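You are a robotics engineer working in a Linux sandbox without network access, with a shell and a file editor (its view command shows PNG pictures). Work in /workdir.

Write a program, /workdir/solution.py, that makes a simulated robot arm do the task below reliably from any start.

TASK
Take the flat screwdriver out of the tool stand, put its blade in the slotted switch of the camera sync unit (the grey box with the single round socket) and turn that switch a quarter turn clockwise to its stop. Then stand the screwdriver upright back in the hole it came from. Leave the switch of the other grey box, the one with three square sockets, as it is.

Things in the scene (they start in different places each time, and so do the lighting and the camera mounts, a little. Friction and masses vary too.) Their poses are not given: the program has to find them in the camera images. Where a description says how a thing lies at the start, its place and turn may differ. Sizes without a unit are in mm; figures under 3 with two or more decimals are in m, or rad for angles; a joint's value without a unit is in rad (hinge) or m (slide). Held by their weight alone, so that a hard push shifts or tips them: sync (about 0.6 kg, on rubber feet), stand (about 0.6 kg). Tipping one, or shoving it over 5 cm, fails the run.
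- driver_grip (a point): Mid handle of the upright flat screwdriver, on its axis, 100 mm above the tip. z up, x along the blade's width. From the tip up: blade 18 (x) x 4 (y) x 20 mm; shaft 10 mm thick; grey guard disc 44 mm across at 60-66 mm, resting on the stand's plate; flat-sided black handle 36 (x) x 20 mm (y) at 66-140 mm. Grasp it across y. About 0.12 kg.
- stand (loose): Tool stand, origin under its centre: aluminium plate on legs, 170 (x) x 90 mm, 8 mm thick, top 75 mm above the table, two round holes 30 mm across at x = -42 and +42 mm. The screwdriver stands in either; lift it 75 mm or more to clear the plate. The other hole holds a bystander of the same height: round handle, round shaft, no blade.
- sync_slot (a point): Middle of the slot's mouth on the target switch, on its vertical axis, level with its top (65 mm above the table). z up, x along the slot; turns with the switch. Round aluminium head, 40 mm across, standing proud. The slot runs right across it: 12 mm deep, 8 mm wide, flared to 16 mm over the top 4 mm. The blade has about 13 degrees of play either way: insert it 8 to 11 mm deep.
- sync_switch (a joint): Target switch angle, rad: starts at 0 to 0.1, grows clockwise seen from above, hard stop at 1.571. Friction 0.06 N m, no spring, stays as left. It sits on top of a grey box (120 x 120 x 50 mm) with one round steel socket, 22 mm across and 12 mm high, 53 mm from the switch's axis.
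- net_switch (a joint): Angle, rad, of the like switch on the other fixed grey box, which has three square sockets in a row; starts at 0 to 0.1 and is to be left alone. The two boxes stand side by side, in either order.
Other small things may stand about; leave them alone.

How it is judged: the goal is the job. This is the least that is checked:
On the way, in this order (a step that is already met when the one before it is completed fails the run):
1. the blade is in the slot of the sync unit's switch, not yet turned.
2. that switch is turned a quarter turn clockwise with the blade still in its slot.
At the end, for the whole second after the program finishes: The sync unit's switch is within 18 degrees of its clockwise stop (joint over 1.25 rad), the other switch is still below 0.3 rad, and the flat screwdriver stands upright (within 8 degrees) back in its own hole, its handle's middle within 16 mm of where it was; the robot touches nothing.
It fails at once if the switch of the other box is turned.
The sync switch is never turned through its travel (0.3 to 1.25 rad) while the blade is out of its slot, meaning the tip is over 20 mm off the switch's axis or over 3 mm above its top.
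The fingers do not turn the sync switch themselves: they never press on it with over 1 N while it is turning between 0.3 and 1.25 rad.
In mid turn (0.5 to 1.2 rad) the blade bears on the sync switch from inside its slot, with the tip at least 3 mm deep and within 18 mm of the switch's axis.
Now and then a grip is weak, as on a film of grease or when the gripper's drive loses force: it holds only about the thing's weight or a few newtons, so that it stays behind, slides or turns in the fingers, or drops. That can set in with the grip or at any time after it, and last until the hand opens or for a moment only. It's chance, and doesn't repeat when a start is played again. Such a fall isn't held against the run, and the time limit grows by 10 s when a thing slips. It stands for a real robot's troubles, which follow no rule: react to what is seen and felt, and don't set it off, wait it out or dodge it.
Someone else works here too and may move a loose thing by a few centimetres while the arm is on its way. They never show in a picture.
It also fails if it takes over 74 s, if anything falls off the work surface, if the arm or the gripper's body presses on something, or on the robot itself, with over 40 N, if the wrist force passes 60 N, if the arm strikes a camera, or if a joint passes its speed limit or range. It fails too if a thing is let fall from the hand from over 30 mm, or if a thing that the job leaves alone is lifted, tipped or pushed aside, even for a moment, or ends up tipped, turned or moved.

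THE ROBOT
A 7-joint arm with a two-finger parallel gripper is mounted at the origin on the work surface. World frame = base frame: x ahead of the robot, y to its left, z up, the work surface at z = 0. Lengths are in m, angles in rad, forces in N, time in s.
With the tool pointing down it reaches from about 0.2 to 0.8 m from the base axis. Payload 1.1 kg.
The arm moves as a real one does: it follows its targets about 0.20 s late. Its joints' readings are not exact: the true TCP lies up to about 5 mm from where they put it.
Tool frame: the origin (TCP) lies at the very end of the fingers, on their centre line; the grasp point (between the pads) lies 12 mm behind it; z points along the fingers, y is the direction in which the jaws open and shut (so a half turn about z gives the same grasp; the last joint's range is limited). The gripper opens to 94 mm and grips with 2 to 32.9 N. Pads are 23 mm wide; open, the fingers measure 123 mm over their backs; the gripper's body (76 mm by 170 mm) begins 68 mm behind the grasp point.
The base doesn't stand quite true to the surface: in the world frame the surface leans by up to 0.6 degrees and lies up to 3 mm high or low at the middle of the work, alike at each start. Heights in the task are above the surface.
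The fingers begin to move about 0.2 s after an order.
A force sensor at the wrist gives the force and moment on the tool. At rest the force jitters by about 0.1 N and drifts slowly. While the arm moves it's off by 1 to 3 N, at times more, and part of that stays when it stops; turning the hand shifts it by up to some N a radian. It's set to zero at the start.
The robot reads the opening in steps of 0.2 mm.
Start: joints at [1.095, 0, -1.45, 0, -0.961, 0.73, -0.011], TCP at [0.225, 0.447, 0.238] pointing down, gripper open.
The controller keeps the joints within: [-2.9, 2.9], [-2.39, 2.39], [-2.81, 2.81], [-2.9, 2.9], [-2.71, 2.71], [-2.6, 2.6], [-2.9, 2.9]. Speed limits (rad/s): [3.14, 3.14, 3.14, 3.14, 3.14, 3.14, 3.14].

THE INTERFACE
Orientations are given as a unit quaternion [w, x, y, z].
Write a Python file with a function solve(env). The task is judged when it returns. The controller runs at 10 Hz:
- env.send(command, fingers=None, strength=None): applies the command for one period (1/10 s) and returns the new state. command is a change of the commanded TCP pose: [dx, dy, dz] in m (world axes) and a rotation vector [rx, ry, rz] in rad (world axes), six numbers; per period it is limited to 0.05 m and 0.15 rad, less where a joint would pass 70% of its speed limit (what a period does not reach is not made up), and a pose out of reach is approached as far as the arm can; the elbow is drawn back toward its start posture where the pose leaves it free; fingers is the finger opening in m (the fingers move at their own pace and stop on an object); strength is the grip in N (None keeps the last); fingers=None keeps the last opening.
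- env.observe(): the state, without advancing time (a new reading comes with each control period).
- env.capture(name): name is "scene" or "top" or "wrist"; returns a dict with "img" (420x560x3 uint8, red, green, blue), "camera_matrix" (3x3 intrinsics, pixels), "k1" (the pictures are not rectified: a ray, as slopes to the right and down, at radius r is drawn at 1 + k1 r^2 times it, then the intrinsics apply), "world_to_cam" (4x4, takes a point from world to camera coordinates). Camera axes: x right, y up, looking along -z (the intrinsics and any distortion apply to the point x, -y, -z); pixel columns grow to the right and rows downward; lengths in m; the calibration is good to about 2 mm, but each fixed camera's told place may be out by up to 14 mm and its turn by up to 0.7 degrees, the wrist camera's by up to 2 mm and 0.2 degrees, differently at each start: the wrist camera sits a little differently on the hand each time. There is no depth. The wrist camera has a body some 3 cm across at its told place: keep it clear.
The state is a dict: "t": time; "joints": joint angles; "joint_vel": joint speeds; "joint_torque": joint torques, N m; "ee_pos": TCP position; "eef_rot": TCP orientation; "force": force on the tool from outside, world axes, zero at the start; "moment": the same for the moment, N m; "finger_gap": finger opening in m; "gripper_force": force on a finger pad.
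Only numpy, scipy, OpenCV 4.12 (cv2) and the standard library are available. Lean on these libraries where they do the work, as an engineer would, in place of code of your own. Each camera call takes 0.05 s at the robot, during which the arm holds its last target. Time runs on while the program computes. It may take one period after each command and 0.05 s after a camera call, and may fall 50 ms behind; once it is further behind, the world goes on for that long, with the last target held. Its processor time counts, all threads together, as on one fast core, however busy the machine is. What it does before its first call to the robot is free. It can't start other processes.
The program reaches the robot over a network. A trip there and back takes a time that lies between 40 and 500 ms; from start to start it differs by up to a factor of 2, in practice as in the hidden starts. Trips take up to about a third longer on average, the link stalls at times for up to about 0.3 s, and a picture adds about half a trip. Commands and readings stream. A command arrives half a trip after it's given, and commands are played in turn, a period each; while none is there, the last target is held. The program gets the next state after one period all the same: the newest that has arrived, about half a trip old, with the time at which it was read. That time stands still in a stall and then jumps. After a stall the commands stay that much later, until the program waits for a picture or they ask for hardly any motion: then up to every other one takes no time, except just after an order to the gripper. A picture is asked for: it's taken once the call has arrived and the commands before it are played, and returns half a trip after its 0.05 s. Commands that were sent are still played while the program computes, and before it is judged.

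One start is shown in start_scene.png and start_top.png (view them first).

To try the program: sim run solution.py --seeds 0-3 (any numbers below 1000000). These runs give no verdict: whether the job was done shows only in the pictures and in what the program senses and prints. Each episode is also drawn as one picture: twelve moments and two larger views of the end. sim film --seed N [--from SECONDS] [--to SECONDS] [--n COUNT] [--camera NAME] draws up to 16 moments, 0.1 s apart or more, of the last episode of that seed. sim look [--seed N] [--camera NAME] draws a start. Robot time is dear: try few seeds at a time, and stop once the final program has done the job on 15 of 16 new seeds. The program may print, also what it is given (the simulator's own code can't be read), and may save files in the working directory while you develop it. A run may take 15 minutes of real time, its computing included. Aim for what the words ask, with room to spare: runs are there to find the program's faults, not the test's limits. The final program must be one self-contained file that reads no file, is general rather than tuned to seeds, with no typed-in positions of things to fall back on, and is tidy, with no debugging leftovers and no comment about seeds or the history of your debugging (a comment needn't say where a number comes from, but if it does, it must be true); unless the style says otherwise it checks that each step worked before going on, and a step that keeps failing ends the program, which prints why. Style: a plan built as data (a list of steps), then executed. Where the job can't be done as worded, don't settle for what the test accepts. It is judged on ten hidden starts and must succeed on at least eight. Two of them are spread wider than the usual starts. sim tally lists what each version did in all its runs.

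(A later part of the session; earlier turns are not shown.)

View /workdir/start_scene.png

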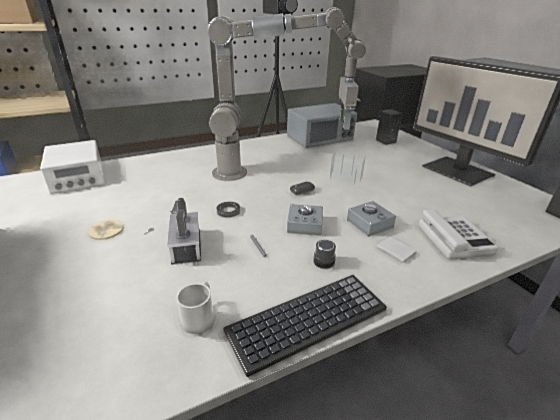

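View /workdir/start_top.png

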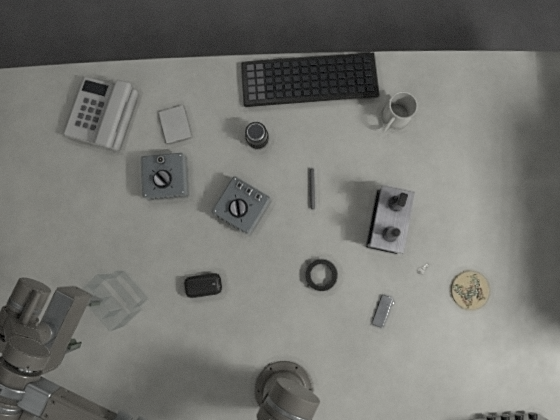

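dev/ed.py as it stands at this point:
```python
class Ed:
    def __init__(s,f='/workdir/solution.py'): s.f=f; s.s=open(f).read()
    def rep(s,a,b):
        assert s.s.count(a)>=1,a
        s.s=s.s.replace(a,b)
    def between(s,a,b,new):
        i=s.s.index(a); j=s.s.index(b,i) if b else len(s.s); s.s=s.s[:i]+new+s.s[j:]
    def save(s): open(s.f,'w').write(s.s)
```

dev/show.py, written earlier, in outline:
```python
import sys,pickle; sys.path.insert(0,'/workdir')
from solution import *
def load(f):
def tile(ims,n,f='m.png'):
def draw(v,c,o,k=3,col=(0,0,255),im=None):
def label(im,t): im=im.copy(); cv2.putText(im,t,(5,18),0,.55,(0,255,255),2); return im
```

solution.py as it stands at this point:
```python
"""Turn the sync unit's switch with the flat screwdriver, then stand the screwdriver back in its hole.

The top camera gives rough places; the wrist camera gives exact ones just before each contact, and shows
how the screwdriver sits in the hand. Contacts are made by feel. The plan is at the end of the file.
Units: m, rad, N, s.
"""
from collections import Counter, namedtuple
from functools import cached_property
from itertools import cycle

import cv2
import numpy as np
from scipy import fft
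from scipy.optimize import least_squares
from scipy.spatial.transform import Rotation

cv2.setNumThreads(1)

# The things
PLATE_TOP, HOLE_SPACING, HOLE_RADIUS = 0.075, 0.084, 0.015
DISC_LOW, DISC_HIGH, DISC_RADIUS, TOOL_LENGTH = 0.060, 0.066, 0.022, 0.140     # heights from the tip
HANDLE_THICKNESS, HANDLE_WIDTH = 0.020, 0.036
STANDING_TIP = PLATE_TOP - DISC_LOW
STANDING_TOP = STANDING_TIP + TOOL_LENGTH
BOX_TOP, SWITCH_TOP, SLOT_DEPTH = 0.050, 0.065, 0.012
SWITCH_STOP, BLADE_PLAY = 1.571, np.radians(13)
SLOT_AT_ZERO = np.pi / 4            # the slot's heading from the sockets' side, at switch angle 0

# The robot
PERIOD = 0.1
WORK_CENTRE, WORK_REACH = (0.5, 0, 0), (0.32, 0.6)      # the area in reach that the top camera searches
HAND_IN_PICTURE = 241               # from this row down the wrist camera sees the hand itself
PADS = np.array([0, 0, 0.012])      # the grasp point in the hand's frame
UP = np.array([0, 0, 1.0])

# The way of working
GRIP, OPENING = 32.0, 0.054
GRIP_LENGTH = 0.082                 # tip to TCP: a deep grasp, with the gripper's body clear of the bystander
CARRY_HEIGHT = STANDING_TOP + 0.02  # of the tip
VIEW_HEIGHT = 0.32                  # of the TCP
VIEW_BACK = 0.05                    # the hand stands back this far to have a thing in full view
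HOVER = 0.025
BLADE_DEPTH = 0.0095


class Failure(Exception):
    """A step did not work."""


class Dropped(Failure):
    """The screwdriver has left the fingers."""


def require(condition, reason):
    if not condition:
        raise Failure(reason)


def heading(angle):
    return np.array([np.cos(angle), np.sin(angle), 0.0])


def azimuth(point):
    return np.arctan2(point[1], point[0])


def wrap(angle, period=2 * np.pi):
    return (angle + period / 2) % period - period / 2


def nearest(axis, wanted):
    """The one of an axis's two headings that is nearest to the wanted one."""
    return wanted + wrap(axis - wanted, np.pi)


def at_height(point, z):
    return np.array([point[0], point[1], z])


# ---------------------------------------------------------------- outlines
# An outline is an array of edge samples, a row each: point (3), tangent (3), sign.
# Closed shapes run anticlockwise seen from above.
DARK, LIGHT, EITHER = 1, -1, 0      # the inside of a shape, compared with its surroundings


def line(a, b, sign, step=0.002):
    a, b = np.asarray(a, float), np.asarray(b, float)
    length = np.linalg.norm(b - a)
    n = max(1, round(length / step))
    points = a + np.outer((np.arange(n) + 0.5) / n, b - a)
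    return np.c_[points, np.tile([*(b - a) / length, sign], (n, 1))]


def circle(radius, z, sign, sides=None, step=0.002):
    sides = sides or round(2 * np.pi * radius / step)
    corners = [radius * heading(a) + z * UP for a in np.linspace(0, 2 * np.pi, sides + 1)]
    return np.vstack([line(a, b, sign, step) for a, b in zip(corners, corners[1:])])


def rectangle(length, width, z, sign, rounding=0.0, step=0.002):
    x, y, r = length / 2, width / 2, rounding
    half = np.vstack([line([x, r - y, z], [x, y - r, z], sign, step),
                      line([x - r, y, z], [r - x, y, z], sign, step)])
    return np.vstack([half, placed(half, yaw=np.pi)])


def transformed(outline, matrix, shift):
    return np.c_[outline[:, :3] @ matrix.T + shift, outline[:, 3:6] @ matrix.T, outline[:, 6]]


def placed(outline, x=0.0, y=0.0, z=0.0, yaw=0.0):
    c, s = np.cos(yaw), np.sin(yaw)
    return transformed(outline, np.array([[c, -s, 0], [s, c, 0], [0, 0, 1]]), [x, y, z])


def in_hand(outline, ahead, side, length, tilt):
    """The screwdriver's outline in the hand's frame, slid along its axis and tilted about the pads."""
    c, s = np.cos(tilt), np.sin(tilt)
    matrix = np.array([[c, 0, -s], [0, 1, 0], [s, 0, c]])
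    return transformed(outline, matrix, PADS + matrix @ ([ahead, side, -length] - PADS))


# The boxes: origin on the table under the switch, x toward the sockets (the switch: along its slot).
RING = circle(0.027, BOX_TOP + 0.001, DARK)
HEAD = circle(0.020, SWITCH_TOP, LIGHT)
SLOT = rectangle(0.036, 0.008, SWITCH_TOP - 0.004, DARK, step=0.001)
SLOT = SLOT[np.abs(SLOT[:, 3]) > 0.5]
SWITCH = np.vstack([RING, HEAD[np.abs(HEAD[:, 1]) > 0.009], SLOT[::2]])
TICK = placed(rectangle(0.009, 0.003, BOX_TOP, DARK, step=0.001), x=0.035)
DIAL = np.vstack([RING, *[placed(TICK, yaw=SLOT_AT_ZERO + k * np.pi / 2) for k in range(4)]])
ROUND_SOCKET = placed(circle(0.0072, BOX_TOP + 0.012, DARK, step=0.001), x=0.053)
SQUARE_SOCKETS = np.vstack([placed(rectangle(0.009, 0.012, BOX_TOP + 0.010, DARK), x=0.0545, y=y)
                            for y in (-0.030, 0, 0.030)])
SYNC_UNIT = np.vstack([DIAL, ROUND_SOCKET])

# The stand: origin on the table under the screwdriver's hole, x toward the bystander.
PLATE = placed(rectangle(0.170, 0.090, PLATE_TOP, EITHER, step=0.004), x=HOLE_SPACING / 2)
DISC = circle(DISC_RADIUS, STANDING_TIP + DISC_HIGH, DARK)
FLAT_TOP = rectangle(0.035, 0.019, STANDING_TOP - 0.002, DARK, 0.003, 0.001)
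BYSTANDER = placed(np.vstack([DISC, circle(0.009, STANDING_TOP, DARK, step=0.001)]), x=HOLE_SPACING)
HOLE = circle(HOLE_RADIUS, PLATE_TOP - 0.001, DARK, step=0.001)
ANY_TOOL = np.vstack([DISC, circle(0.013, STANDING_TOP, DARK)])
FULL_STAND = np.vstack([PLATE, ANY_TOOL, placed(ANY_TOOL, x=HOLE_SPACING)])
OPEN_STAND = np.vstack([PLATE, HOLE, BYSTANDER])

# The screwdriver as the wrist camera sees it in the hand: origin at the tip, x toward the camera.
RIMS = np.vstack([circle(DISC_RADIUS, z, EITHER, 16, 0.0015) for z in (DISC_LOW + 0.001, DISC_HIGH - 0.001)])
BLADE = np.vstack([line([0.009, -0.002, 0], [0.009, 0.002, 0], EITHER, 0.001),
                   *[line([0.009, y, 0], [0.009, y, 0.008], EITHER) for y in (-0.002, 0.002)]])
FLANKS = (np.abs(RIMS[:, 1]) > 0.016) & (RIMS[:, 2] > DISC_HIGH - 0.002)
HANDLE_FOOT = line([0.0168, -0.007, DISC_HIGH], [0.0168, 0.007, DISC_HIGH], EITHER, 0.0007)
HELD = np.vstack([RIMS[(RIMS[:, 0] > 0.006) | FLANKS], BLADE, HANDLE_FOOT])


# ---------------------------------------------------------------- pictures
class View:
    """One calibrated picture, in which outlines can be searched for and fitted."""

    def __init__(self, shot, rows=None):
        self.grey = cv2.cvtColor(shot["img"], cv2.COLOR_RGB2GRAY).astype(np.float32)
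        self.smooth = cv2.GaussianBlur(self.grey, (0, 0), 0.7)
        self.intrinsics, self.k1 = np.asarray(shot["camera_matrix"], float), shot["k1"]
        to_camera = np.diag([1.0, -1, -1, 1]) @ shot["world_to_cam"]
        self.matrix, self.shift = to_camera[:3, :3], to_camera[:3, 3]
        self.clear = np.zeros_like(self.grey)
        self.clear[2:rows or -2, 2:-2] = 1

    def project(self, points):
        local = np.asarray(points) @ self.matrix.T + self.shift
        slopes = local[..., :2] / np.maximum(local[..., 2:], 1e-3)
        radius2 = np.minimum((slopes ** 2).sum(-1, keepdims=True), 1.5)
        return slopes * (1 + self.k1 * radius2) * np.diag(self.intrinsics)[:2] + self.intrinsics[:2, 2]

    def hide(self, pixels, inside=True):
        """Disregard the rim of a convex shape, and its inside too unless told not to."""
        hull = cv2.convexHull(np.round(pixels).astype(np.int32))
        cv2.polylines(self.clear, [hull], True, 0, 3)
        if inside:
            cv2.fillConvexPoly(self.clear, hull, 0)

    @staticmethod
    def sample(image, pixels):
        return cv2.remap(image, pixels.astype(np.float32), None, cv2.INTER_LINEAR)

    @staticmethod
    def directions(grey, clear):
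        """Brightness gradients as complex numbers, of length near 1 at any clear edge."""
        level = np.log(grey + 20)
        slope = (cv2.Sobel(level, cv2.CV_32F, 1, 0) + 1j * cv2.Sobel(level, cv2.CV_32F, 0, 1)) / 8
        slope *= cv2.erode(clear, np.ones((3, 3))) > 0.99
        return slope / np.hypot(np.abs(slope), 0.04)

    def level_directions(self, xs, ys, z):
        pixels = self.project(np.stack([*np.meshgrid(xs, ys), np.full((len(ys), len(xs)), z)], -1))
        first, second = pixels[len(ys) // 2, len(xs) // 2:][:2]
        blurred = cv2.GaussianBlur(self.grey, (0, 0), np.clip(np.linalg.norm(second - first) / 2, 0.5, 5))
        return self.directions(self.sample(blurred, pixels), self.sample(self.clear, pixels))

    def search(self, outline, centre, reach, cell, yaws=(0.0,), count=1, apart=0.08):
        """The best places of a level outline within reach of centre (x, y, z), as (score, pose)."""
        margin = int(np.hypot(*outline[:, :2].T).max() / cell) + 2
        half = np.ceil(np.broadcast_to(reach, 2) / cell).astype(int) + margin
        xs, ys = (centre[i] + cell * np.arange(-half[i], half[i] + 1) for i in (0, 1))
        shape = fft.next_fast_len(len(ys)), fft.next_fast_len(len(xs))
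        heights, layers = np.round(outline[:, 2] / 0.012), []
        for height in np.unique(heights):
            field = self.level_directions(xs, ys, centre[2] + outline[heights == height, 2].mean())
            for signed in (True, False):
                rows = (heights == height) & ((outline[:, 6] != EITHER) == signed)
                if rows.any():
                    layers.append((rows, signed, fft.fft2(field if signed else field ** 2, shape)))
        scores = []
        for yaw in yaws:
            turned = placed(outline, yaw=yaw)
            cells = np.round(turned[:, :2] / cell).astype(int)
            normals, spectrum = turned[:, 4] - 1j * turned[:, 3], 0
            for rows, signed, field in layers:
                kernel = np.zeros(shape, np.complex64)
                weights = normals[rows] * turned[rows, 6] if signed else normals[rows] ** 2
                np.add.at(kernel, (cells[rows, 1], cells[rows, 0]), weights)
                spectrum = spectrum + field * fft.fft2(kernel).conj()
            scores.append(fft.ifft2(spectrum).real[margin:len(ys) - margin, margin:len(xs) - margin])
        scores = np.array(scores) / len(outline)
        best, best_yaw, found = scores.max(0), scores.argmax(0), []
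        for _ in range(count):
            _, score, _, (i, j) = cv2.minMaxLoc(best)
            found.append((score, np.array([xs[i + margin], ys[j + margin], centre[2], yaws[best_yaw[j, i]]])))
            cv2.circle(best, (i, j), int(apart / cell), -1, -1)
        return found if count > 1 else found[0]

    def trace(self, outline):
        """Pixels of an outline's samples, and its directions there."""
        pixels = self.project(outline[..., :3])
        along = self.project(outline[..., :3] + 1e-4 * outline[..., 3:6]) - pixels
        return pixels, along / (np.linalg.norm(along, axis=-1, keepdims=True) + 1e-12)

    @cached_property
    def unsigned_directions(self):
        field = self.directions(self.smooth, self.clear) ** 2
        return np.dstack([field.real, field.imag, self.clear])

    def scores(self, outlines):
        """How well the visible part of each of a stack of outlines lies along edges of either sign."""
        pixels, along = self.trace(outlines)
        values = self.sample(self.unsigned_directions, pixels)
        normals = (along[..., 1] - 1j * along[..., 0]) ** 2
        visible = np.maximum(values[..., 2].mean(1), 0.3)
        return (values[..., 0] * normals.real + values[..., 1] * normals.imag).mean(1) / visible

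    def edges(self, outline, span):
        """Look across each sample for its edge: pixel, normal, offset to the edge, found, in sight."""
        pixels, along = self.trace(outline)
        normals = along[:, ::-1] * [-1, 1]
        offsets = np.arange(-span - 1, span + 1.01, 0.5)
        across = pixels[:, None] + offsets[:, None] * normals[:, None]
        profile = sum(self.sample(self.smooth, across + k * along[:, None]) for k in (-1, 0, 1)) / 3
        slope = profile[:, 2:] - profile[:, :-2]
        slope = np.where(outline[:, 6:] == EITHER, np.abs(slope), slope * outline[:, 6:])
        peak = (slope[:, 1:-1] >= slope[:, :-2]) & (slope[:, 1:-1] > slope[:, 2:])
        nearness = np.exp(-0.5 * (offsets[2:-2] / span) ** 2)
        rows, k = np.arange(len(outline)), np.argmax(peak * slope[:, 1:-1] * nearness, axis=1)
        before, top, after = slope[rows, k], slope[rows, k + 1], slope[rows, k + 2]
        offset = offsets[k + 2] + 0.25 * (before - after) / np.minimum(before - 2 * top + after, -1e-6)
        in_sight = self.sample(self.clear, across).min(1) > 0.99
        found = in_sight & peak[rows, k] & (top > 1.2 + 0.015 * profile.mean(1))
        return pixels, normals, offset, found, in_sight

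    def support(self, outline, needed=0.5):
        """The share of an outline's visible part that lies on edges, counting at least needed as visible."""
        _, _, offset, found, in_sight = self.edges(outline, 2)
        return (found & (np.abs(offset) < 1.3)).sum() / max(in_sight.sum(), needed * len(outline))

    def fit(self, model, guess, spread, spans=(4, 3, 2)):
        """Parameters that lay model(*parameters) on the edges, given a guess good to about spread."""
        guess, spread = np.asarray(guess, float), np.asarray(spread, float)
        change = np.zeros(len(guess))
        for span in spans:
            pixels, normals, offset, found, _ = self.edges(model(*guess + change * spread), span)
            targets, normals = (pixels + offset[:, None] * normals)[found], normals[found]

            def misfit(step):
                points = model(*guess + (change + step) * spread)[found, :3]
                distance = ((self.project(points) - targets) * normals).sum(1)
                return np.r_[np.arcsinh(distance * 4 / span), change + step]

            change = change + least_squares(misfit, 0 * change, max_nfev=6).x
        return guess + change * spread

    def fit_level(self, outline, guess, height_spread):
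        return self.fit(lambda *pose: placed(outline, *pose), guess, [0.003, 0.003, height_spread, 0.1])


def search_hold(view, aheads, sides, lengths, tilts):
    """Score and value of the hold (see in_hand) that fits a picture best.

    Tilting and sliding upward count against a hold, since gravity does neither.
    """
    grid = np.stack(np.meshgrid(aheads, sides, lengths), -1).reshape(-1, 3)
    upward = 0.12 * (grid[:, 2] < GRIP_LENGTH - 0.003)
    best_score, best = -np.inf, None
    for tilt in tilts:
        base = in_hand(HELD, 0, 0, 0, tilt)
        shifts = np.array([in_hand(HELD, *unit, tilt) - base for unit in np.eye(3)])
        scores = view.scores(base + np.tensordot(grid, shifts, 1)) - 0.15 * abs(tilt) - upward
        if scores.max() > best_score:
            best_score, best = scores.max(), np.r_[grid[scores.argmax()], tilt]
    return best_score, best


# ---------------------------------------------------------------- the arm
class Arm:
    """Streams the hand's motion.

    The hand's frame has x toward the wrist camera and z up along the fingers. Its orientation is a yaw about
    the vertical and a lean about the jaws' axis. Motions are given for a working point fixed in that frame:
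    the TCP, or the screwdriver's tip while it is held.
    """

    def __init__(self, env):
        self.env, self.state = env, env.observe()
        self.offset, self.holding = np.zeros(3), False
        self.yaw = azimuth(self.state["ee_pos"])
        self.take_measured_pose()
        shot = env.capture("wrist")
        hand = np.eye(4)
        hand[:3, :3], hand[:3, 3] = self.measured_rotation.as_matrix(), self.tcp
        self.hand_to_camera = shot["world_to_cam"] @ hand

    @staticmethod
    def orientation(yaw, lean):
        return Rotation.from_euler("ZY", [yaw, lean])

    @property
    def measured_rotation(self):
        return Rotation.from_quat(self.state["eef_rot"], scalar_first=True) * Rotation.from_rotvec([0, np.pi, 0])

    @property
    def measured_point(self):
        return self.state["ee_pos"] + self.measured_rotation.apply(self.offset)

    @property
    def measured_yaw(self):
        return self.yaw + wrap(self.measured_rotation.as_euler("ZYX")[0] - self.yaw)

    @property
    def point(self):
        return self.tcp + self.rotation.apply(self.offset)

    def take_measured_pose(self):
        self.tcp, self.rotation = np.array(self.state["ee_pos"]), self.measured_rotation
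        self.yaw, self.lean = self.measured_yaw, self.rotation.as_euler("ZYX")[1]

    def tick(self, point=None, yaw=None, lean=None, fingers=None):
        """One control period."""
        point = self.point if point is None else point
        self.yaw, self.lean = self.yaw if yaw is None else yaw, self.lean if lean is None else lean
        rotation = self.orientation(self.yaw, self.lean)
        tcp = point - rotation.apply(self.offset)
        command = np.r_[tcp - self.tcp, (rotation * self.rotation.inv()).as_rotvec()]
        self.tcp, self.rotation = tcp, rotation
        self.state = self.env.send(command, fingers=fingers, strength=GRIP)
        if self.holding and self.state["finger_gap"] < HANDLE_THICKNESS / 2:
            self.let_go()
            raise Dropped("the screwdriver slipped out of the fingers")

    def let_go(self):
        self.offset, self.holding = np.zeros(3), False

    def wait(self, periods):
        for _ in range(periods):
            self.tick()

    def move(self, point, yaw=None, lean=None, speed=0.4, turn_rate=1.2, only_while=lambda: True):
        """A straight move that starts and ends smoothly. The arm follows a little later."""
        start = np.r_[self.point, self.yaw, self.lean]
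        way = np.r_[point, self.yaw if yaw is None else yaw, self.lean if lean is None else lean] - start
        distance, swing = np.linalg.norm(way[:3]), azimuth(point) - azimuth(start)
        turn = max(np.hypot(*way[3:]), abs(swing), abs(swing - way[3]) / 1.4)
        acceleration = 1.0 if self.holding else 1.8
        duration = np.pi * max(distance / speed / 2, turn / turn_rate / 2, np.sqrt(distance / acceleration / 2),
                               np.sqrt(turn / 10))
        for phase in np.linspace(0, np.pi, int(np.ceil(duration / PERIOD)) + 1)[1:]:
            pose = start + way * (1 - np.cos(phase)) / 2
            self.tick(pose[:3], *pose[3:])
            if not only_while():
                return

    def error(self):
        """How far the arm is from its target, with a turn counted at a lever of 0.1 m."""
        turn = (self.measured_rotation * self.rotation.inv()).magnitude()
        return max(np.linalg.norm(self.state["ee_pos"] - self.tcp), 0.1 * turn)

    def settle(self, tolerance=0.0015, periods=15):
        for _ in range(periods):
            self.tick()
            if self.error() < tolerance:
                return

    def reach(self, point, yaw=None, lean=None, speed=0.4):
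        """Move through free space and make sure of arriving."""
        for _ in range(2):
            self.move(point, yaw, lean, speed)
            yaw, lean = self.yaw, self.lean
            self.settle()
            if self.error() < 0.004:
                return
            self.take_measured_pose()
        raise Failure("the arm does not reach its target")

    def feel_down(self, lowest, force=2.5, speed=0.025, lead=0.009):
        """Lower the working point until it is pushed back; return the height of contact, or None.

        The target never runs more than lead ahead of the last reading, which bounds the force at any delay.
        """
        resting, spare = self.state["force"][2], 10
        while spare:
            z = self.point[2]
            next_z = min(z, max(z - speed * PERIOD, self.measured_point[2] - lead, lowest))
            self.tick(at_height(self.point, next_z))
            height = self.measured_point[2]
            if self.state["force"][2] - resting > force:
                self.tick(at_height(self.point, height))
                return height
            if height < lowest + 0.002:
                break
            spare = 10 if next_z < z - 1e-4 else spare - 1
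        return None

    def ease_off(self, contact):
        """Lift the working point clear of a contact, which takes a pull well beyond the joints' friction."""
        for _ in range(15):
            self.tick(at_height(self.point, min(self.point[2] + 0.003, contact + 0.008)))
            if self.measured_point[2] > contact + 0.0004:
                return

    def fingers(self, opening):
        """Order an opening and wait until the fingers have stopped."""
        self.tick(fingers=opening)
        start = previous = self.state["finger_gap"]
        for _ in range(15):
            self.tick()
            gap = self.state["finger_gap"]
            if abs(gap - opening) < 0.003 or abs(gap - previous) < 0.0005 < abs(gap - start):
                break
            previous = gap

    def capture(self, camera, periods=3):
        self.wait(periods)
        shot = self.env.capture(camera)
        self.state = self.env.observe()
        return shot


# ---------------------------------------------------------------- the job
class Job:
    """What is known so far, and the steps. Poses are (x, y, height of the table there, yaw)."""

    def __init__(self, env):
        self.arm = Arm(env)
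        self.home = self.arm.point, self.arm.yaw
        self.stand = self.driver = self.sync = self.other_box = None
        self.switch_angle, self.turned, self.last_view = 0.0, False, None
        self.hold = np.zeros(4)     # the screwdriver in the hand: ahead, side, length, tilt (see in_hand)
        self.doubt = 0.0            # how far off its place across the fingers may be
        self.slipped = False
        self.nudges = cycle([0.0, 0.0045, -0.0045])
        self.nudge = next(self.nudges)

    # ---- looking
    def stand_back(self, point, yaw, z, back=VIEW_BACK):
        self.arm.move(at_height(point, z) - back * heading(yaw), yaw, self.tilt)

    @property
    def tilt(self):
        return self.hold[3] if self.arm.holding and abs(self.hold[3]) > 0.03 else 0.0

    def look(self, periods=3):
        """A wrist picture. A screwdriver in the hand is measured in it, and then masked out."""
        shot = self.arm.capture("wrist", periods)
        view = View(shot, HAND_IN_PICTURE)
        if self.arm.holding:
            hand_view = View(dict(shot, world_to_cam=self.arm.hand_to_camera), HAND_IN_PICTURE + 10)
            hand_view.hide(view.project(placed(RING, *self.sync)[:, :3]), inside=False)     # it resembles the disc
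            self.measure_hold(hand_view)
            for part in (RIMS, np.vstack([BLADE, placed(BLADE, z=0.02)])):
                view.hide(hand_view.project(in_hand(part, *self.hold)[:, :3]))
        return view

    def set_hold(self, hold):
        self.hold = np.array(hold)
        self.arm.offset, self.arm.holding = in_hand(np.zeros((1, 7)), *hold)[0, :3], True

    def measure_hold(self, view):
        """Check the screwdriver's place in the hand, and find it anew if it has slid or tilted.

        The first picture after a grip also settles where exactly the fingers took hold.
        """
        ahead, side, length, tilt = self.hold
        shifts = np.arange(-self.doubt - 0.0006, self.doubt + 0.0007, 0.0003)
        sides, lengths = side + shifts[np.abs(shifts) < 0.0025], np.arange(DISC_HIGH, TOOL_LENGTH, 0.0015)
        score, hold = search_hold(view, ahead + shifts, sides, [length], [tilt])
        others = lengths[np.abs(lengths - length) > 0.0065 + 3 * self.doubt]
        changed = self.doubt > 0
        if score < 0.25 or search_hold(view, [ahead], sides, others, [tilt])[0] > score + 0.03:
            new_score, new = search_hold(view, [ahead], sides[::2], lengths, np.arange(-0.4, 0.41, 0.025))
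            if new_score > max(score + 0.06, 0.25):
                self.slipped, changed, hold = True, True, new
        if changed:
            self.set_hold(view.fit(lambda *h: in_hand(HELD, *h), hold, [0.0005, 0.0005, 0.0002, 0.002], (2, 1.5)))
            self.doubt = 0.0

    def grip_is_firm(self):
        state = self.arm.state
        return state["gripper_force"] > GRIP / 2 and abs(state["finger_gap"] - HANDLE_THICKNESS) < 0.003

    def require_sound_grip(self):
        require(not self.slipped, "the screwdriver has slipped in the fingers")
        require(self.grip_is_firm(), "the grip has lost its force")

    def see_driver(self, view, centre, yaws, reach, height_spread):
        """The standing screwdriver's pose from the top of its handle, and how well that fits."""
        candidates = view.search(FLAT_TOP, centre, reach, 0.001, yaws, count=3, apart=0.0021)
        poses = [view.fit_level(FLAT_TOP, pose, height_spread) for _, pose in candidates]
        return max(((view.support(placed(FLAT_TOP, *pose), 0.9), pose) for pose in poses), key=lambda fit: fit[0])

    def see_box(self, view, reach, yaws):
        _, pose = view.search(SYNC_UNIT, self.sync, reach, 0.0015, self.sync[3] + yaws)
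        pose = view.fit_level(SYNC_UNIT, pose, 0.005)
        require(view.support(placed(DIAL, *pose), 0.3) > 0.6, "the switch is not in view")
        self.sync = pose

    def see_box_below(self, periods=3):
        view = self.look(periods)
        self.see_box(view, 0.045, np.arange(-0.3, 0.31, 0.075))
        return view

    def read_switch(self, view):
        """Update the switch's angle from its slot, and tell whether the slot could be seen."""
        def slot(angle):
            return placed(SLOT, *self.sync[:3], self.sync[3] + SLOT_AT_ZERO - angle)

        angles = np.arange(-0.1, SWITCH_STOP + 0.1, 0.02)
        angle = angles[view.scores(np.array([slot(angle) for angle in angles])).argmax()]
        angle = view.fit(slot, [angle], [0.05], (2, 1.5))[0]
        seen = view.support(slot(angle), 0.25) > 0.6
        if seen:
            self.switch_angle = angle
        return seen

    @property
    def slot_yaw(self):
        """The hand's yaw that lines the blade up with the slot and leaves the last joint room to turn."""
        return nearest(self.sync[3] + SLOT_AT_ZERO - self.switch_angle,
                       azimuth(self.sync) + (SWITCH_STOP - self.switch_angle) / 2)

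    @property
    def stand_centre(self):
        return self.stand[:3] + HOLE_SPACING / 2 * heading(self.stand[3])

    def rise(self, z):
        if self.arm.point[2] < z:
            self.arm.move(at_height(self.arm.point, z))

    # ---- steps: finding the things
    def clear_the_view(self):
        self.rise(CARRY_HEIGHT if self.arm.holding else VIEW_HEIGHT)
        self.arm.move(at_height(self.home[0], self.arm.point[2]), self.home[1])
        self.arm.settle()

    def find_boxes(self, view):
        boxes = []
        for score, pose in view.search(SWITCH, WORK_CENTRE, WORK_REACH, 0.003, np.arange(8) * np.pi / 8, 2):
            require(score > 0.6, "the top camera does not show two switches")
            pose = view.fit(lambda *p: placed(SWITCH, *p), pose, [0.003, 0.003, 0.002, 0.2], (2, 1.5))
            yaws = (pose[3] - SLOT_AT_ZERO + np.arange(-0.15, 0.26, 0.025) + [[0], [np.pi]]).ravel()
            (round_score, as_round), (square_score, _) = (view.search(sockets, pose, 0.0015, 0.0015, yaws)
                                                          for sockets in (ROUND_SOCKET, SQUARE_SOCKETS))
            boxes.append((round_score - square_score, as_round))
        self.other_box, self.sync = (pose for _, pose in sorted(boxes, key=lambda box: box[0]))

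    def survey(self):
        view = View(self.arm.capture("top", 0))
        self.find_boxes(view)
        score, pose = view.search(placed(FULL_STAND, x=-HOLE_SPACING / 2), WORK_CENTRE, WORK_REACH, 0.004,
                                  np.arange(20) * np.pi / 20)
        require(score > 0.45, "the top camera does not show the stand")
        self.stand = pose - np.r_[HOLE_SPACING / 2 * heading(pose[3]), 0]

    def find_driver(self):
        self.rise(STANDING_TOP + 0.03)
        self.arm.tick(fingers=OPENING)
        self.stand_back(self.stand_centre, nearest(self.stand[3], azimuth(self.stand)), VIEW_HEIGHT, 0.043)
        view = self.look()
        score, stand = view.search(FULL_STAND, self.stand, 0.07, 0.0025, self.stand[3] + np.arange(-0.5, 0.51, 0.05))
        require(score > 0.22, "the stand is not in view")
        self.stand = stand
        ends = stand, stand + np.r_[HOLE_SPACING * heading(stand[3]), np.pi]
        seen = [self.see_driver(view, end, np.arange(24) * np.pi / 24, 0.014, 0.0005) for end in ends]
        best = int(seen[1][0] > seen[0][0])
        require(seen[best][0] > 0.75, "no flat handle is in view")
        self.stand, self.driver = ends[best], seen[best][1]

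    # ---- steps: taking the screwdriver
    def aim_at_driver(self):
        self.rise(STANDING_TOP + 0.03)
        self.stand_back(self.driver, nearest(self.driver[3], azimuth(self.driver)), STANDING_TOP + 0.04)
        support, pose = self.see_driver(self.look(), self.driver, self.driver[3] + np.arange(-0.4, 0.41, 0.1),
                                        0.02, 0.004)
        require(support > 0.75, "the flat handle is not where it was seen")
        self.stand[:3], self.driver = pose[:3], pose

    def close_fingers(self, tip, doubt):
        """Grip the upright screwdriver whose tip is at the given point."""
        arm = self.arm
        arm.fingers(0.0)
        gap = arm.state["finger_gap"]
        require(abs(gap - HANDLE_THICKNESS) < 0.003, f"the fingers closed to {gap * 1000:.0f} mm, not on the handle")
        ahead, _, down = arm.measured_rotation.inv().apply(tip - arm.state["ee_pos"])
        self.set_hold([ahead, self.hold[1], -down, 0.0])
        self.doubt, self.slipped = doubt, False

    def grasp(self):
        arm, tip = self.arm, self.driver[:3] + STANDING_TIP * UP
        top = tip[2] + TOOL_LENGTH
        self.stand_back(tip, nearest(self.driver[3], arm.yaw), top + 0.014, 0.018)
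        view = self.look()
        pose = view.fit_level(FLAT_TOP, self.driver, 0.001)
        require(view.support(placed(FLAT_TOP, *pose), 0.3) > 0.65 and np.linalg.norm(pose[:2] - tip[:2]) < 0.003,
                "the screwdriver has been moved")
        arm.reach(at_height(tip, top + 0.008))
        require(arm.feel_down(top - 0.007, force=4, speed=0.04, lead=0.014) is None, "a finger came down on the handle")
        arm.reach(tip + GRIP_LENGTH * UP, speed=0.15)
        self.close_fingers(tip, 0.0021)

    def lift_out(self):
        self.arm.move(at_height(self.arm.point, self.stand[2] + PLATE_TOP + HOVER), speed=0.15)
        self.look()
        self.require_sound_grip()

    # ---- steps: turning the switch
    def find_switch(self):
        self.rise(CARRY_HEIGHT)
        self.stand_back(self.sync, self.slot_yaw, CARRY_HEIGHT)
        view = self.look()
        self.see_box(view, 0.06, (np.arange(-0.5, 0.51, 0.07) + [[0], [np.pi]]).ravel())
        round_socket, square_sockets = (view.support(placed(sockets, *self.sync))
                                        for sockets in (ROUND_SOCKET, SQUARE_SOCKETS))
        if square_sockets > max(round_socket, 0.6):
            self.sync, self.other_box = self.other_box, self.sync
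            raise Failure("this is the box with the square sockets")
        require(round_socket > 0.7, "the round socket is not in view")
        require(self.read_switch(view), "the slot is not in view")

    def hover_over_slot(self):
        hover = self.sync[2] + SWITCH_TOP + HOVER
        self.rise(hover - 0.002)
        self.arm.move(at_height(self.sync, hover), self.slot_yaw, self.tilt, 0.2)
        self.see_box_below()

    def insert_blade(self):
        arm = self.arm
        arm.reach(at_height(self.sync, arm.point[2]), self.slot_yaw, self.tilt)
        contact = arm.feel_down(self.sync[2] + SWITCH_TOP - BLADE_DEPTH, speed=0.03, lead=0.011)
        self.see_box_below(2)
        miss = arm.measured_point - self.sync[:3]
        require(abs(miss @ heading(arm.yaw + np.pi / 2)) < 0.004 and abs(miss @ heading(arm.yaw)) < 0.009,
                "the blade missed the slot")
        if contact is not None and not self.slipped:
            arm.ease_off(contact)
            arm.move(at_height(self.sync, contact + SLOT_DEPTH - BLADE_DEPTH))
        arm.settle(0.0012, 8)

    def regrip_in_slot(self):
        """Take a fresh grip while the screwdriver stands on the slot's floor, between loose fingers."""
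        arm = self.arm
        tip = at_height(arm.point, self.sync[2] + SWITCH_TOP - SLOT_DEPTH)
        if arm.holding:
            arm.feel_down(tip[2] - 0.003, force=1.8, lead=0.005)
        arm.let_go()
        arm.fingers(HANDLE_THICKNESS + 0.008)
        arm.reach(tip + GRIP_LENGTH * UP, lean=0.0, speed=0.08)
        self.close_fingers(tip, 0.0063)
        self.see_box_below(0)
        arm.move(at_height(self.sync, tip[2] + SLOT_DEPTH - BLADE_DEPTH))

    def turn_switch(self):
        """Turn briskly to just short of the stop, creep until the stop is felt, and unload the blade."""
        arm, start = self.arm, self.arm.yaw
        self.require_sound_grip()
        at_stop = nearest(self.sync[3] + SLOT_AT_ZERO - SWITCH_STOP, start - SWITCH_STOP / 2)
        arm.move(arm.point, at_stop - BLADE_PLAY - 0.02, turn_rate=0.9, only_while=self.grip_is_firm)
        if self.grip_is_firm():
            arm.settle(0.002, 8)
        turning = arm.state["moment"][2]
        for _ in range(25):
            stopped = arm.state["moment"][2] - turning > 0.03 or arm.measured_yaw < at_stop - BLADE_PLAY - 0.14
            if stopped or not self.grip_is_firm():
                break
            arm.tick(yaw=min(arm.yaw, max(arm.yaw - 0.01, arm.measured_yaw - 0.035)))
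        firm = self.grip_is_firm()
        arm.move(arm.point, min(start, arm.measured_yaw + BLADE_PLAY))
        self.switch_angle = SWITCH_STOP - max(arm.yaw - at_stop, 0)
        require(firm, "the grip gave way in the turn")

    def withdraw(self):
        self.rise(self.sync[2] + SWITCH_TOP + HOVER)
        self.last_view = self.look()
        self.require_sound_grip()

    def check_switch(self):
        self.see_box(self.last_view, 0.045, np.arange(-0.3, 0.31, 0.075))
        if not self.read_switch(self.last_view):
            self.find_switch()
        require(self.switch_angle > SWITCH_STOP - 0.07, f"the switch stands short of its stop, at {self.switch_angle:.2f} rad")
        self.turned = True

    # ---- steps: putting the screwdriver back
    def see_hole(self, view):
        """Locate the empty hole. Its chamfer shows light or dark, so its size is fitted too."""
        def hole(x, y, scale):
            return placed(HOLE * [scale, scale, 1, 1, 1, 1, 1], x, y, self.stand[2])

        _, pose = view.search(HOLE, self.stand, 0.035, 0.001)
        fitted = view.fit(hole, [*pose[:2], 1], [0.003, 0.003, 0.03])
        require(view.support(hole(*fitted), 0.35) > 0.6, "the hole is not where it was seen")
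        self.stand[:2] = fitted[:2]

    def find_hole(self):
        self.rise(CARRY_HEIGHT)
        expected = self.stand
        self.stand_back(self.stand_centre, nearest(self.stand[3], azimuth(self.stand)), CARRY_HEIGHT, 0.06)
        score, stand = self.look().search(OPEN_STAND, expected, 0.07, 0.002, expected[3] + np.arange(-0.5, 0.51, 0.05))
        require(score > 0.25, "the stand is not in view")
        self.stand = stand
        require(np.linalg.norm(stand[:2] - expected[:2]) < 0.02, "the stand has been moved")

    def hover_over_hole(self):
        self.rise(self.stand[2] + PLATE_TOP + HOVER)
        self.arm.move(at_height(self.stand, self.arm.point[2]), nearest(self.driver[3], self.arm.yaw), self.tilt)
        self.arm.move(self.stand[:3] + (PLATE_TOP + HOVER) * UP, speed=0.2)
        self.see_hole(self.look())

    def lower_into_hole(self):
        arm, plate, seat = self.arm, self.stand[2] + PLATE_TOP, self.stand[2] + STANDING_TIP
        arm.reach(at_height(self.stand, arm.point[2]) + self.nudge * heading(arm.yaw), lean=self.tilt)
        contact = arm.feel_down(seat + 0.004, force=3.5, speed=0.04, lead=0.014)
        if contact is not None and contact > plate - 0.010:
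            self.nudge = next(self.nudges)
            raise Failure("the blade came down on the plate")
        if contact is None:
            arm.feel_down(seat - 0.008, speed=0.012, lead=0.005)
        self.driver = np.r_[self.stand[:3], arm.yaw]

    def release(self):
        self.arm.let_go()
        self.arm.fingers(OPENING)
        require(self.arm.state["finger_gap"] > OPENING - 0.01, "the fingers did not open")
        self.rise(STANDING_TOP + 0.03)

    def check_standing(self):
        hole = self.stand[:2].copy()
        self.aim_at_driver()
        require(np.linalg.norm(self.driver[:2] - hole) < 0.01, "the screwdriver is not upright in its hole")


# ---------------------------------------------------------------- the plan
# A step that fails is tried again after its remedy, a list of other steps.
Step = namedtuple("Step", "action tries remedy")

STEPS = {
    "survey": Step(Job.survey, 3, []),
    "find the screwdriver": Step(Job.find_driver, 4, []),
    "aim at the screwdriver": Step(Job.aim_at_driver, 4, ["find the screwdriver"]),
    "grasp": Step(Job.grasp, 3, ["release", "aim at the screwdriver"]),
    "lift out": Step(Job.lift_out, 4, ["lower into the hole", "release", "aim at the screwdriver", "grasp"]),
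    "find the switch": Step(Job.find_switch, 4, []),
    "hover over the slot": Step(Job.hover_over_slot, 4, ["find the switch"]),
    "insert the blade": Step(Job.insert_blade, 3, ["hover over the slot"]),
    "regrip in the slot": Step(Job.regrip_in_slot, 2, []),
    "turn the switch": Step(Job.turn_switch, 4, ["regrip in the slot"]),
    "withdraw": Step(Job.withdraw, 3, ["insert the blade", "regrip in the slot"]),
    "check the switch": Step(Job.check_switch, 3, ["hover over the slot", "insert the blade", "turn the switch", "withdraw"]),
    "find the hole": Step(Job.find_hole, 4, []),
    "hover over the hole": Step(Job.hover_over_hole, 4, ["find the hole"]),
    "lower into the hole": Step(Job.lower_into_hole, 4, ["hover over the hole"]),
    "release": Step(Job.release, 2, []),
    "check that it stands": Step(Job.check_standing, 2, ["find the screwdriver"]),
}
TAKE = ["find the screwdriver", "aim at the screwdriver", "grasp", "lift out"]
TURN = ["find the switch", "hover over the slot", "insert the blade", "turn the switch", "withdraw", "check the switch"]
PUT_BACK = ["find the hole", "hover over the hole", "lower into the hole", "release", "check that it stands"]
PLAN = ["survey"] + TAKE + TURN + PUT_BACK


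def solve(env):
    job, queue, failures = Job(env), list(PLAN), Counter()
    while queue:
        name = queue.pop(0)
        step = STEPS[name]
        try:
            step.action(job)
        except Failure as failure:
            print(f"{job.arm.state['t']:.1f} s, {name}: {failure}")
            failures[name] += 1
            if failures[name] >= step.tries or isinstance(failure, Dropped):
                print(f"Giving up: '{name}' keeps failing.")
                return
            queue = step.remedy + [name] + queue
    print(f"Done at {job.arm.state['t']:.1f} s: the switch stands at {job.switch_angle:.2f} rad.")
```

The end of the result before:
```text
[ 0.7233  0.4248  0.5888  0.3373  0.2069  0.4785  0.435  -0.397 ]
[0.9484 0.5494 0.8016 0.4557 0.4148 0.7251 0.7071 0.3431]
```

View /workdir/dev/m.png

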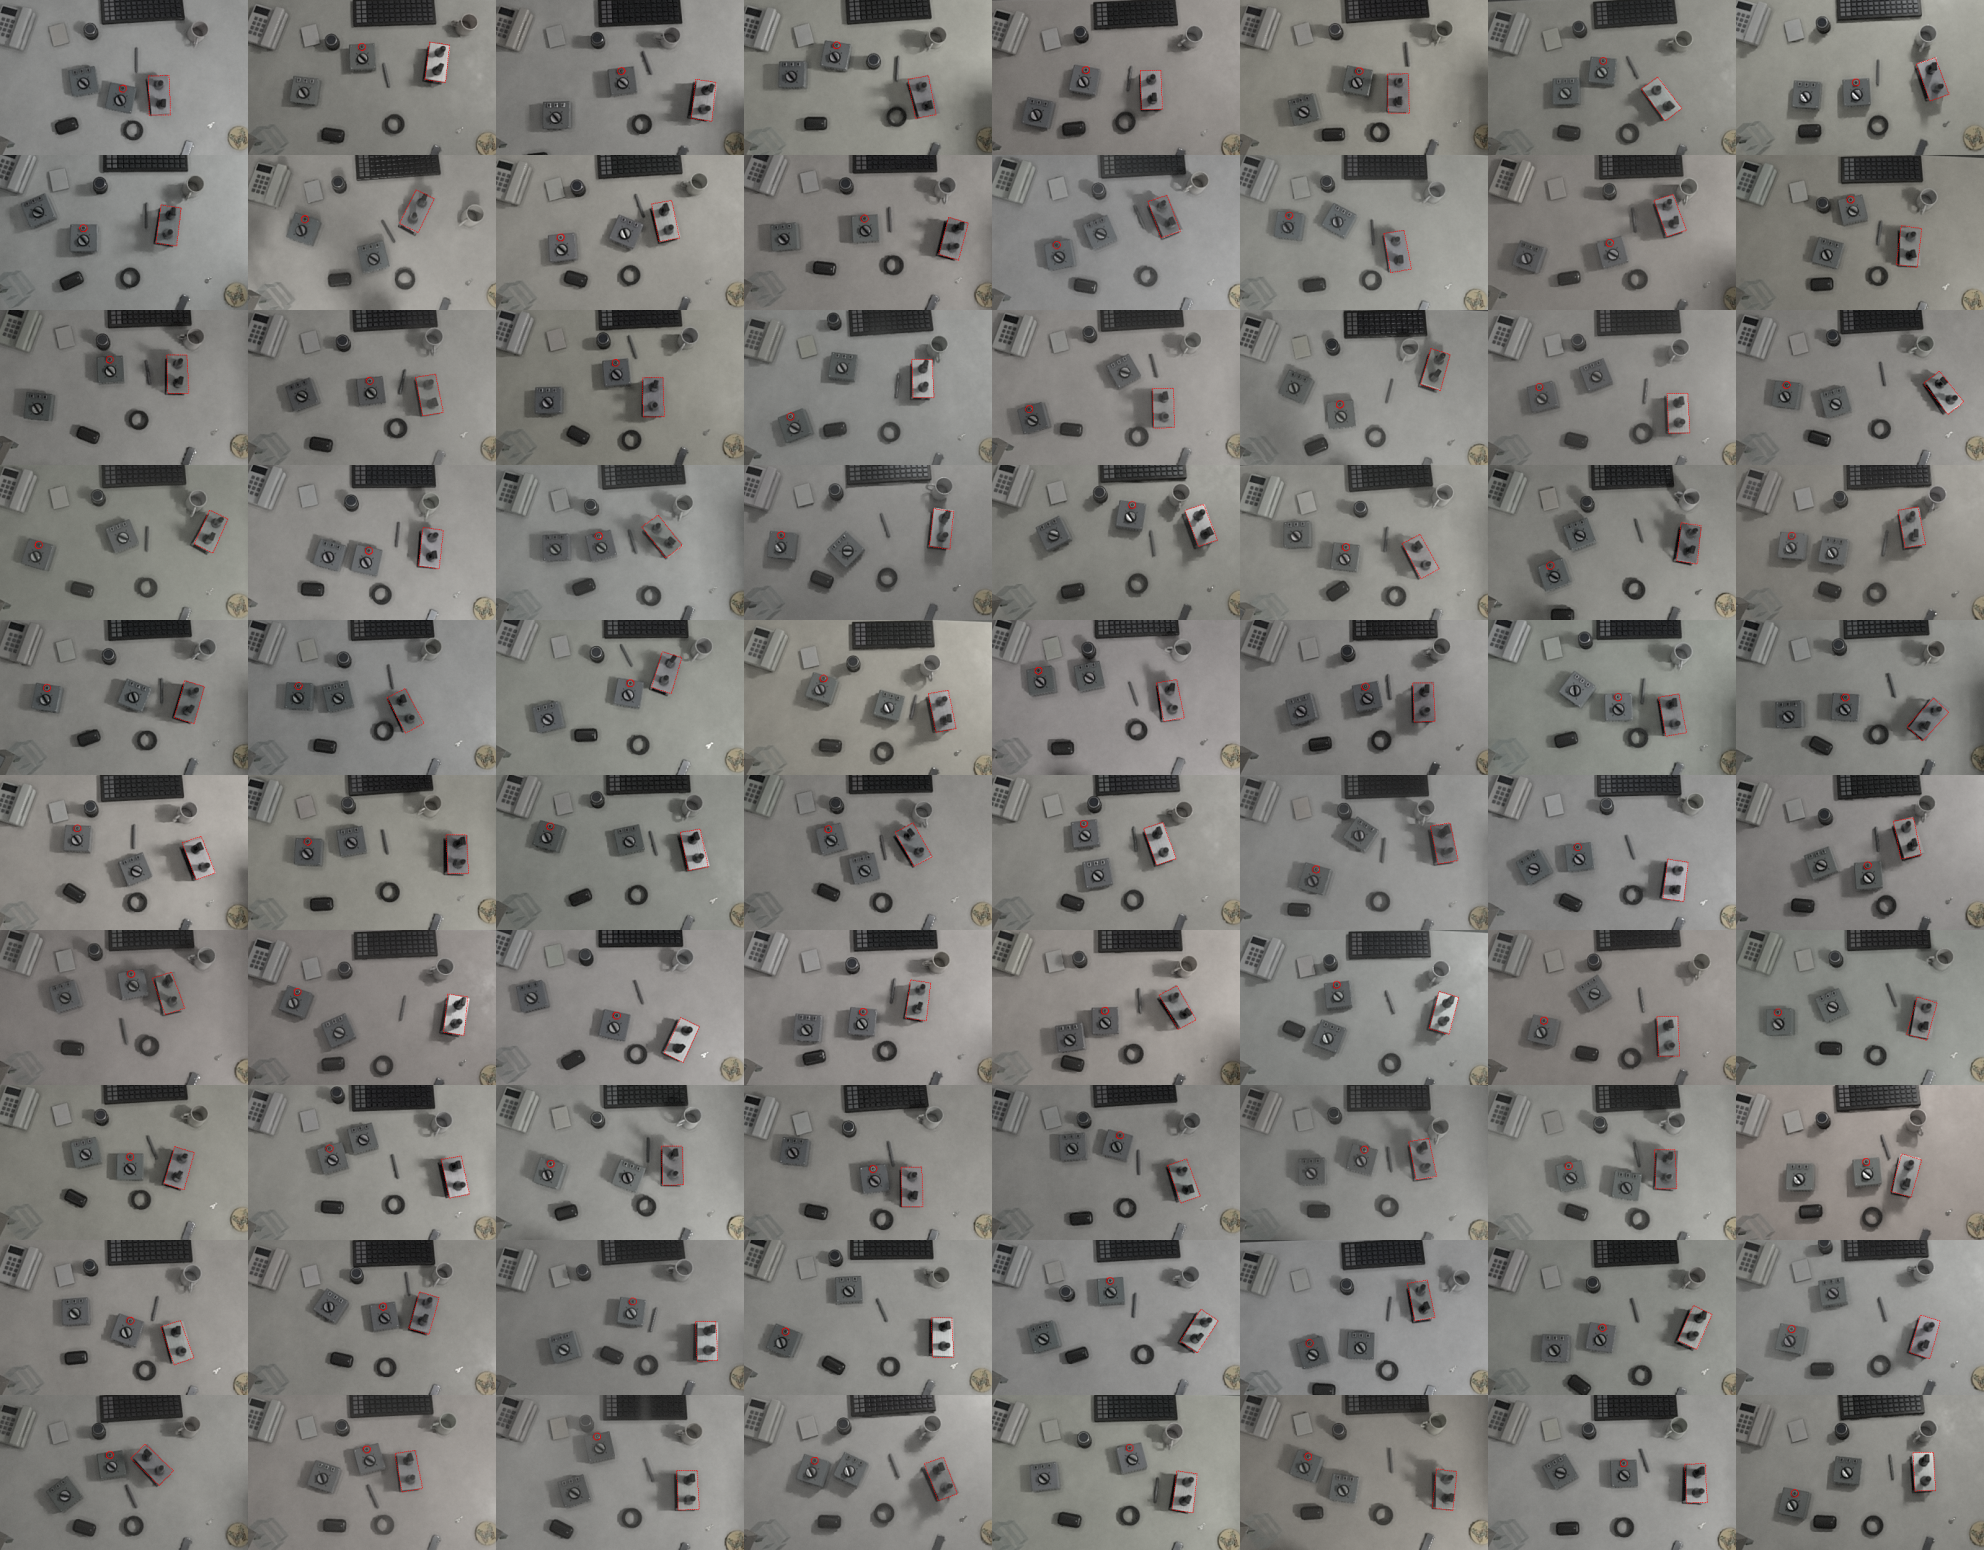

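```bash
cd /workdir/dev; python3 - <<'E'
from ed import *
e=Ed()
e.rep('HANDLE_THICKNESS, HANDLE_WIDTH = 0.020, 0.036','HANDLE_THICKNESS = 0.020')
e.between('CARRY_HEIGHT = ','VIEW_BACK = ','''CARRY_HEIGHT = STANDING_TOP + 0.02  # of the tip
STAND_CLEARANCE = 0.04              # more height near the bystander, in case the screwdriver slides on the way
VIEW_HEIGHT = 0.32                  # of the TCP
''')
e.rep('BLADE_DEPTH = 0.0095','BLADE_DEPTH = 0.0097')
e.rep('''        self.home = self.arm.point, self.arm.yaw
''','')
e.between('    def clear_the_view(','    def find_boxes(','')
e.rep('''        self.state = self.env.observe()
        return shot
''','''        self.state = self.env.observe()
        if self.error() > 0.008:
            self.settle(0.004)
        if self.error() > 0.008:        # the controller has cut the motion short
            self.take_measured_pose()
        return shot
''')
e.rep('''        require(abs(gap - HANDLE_THICKNESS) < 0.003, f"the fingers closed to {gap * 1000:.0f} mm, not on the handle")
''','''        if gap < HANDLE_THICKNESS / 2:
            raise Dropped("the fingers closed on nothing")
        require(abs(gap - HANDLE_THICKNESS) < 0.003, f"the fingers closed to {gap * 1000:.0f} mm, not flat on the handle")
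''')
e.rep('''        self.rise(CARRY_HEIGHT)
        self.stand_back(self.sync, self.slot_yaw, CARRY_HEIGHT)''','''        self.rise(CARRY_HEIGHT + STAND_CLEARANCE)
        self.stand_back(self.sync, self.slot_yaw, CARRY_HEIGHT)''')
e.rep('''        self.stand_back(self.stand_centre, nearest(self.stand[3], azimuth(self.stand)), CARRY_HEIGHT, 0.06)
        score, stand = self.look().search(OPEN_STAND, expected, 0.07, 0.002, expected[3] + np.arange(-0.5, 0.51, 0.05))
''','''        self.stand_back(self.stand_centre, self.stand_yaw, CARRY_HEIGHT + STAND_CLEARANCE, 0.055)
        score, stand = self.look().search(OPEN_STAND, expected, 0.07, 0.002, expected[3] + STAND_TURNS)
''')
e.rep('''        self.stand_back(self.stand_centre, nearest(self.stand[3], azimuth(self.stand)), VIEW_HEIGHT, 0.043)''','''        self.stand_back(self.stand_centre, self.stand_yaw, VIEW_HEIGHT, 0.043)''')
e.rep('self.stand[3] + np.arange(-0.5, 0.51, 0.05))','self.stand[3] + STAND_TURNS)')
e.rep('HOVER = 0.025\n','STAND_TURNS = np.arange(-0.5, 0.51, 0.05)       # searched about the stand\'s last known yaw\nHOVER = 0.025                       # of the tip over the slot or the hole\n')
e.rep('''    def rise(self, z):''','''    @property
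    def stand_yaw(self):
        return nearest(self.stand[3], azimuth(self.stand))

    @property
    def driver_yaw(self):
        return nearest(self.driver[3], azimuth(self.stand))

    def rise(self, z):''')
e.rep('nearest(self.driver[3], azimuth(self.driver))','self.driver_yaw')
e.rep('''nearest(self.driver[3], self.arm.yaw), self.tilt)
        self.arm.move(self.stand[:3] + (PLATE_TOP + HOVER) * UP, speed=0.2)''','''self.driver_yaw, self.tilt)
        self.arm.move(self.stand[:3] + (PLATE_TOP + HOVER) * UP, speed=0.25)''')
e.rep('''        if arm.holding:
            arm.feel_down(tip[2] - 0.003, force=1.8, lead=0.005)
''','''        if arm.holding:
            require(arm.feel_down(tip[2] - 0.025, force=1.8, lead=0.006) is not None, "the slot's floor is not felt")
''')
e.between('    def turn_switch(','    def withdraw(','''    def turn_switch(self):
        """Turn briskly to just short of the stop, creep until the stop is felt, and unload the blade."""
        arm, start = self.arm, self.arm.yaw
        self.require_sound_grip()
        # The jaws centre the handle, so a small offset in the picture is the camera's error: don't turn about it.
        arm.offset = arm.offset * [abs(arm.offset[0]) > 0.003, 0, 1]
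        at_stop = nearest(self.sync[3] + SLOT_AT_ZERO - SWITCH_STOP, start - SWITCH_STOP / 2)
        arm.move(arm.point, at_stop - BLADE_PLAY - 0.02, turn_rate=0.9, only_while=self.grip_is_firm)
        if self.grip_is_firm():
            arm.settle(0.002, 8)
        turning = arm.state["moment"][2]
        for _ in range(25):
            stopped = arm.state["moment"][2] - turning > 0.03 or arm.measured_yaw < at_stop - BLADE_PLAY - 0.14
            if stopped or not self.grip_is_firm():
                break
            arm.tick(yaw=min(arm.yaw, max(arm.yaw - 0.01, arm.measured_yaw - 0.035)))
        firm = self.grip_is_firm()
        arm.move(arm.point, min(start, arm.measured_yaw + BLADE_PLAY))
        self.set_hold(self.hold)
        self.switch_angle = SWITCH_STOP - max(arm.yaw - at_stop, 0)
        if not firm:
            arm.settle(0.003, 8)
            raise Failure("the grip gave way in the turn")

''')
e.rep('''        require(self.switch_angle > SWITCH_STOP - 0.07, f"the switch stands short of its stop, at {self.switch_angle:.2f} rad")
''','''        require(self.switch_angle > SWITCH_STOP - 0.07, f"the switch stands at only {self.switch_angle:.2f} rad")
''')
e.rep('''"the screwdriver is not upright in its hole")
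''','''"the screwdriver is not upright in its hole")

    def find_dropped_driver(self):
        """A screwdriver that dropped into its hole can be taken again. One that lies elsewhere cannot."""
        self.release()
        try:
            self.find_driver()
        except Failure as failure:
            raise Failure(f"{failure}; a screwdriver that fell outside its hole cannot be picked up") from None
''')
e.rep('''    "check the switch": Step(Job.check_switch, 3, ["hover over the slot", "insert the blade", "turn the switch", "withdraw"]),
''','''    "check the switch": Step(Job.check_switch, 3,
                             ["hover over the slot", "insert the blade", "turn the switch", "withdraw"]),
''')
e.rep('''["find the screwdriver"]),
}''','''["find the screwdriver"]),
    "find the dropped screwdriver": Step(Job.find_dropped_driver, 3, []),
}''')
e.between('TAKE = [',None,'''TAKE = ["aim at the screwdriver", "grasp", "lift out"]
TURN = ["find the switch", "hover over the slot", "insert the blade", "turn the switch", "withdraw", "check the switch"]
PUT_BACK = ["find the hole", "hover over the hole", "lower into the hole", "release", "check that it stands"]

PLAN = ["survey", "find the screwdriver"] + TAKE + TURN + PUT_BACK
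PLAN_AFTER_EARLY_DROP = ["find the dropped screwdriver"] + TAKE + TURN + PUT_BACK
PLAN_AFTER_LATE_DROP = ["find the dropped screwdriver", "check that it stands"]


def solve(env):
    job, queue, failures = Job(env), list(PLAN), Counter()
    while queue:
        name = queue.pop(0)
        step = STEPS[name]
        try:
            step.action(job)
        except Failure as failure:
            print(f"{job.arm.state['t']:.1f} s, {name}: {failure}")
            failures[name] += 1
            if failures[name] >= step.tries:
                print(f"Giving up: '{name}' keeps failing ({failure}).")
                return
            if isinstance(failure, Dropped):
                queue = list(PLAN_AFTER_LATE_DROP if job.turned else PLAN_AFTER_EARLY_DROP)
            else:
                queue = step.remedy + [name] + queue
    print(f"Done at {job.arm.state['t']:.1f} s: the switch stands at {job.switch_angle:.2f} rad.")
''')
e.save()
E
python3 - <<'E'
from show import *
for f in ('220207788','219798302'):
  log,shots,H=load(f)
  for st,n,c,s,j in shots[6:9]:
    h=shots[6][4]['hold']
    v=View(dict(c,world_to_cam=H),251); v.hide(View(c).project(placed(RING,*j['sync'])[:,:3]),False)
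    T=np.arange(-.4,.41,.025); S=h[1]+np.array([-.0006,0,.0006])
    a=search_hold(v,[h[0]],S,np.arange(.066,.14,.0015),T); b=search_hold(v,[h[0]],S,[h[2]],np.arange(-.4,.41,.01)); c_=search_hold(v,[h[0]],S,[h[2]],[0])
    print(st,round(a[0],2),a[1],'| pure tilt',round(b[0],2),b[1],'| unchanged',round(c_[0],2))
for f in ('219611749','219693536'):
  log,shots,H=load(f)
  for st,n,c,s,j in shots[6:9]:
    h=shots[6][4]['hold']
    v=View(dict(c,world_to_cam=H),251); v.hide(View(c).project(placed(RING,*j['sync'])[:,:3]),False)
    S=h[1]+np.array([-.0006,0,.0006])
    a=search_hold(v,[h[0]],S,np.arange(.066,.14,.0015),T); b=search_hold(v,[h[0]],S,[h[2]],np.arange(-.4,.41,.01))
    print(st,round(a[0],2),a[1],'| pure tilt',round(b[0],2),b[1])
E
```

```text
find the switch 0.48 [-0.0006 -0.0008  0.105  -0.25  ] | pure tilt 0.41 [-0.0006 -0.0002  0.083  -0.2   ] | unchanged 0.15
hover over the slot 0.39 [-0.0006 -0.0008  0.1155 -0.275 ] | pure tilt 0.31 [-0.0006 -0.0002  0.083  -0.21  ] | unchanged 0.04
insert the blade 0.6 [-0.0006 -0.0008  0.0855 -0.25  ] | pure tilt 0.57 [-0.0006 -0.0002  0.083  -0.25  ] | unchanged -0.05
find the switch 0.49 [-0.0006 -0.0007  0.105  -0.25  ] | pure tilt 0.41 [-0.0006 -0.0007  0.0831 -0.21  ] | unchanged 0.14
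hover over the slot 0.39 [-0.0006 -0.0007  0.12   -0.275 ] | pure tilt 0.33 [-0.0006 -0.0007  0.0831 -0.2   ] | unchanged 0.23
insert the blade 0.36 [-0.0006  0.0005  0.0855 -0.175 ] | pure tilt 0.34 [-0.0006  0.0005  0.0831 -0.16  ] | unchanged 0.09
find the switch 0.76 [-0.0011 -0.001   0.1095 -0.025 ] | pure tilt 0.25 [-0.0011 -0.001   0.0822  0.23  ]
hover over the slot 0.6 [-0.0011 -0.001   0.105   0.    ] | pure tilt 0.19 [-0.0011  0.0002  0.0822  0.11  ]
insert the blade 0.54 [-0.0011 -0.001   0.105   0.    ] | pure tilt 0.16 [-0.0011 -0.001   0.0822  0.23  ]
find the switch 0.61 [-0.0011  0.0002  0.1245  0.15  ] | pure tilt -0.02 [-0.0011  0.0014  0.0832 -0.28  ]
hover over the slot 0.56 [-0.0011  0.0002  0.129   0.125 ] | pure tilt -0.02 [-0.0011  0.0002  0.0832 -0.25  ]
insert the blade 0.57 [-0.0011  0.0002  0.129   0.125 ] | pure tilt -0.01 [-0.0011  0.0014  0.0832 -0.27  ]
```

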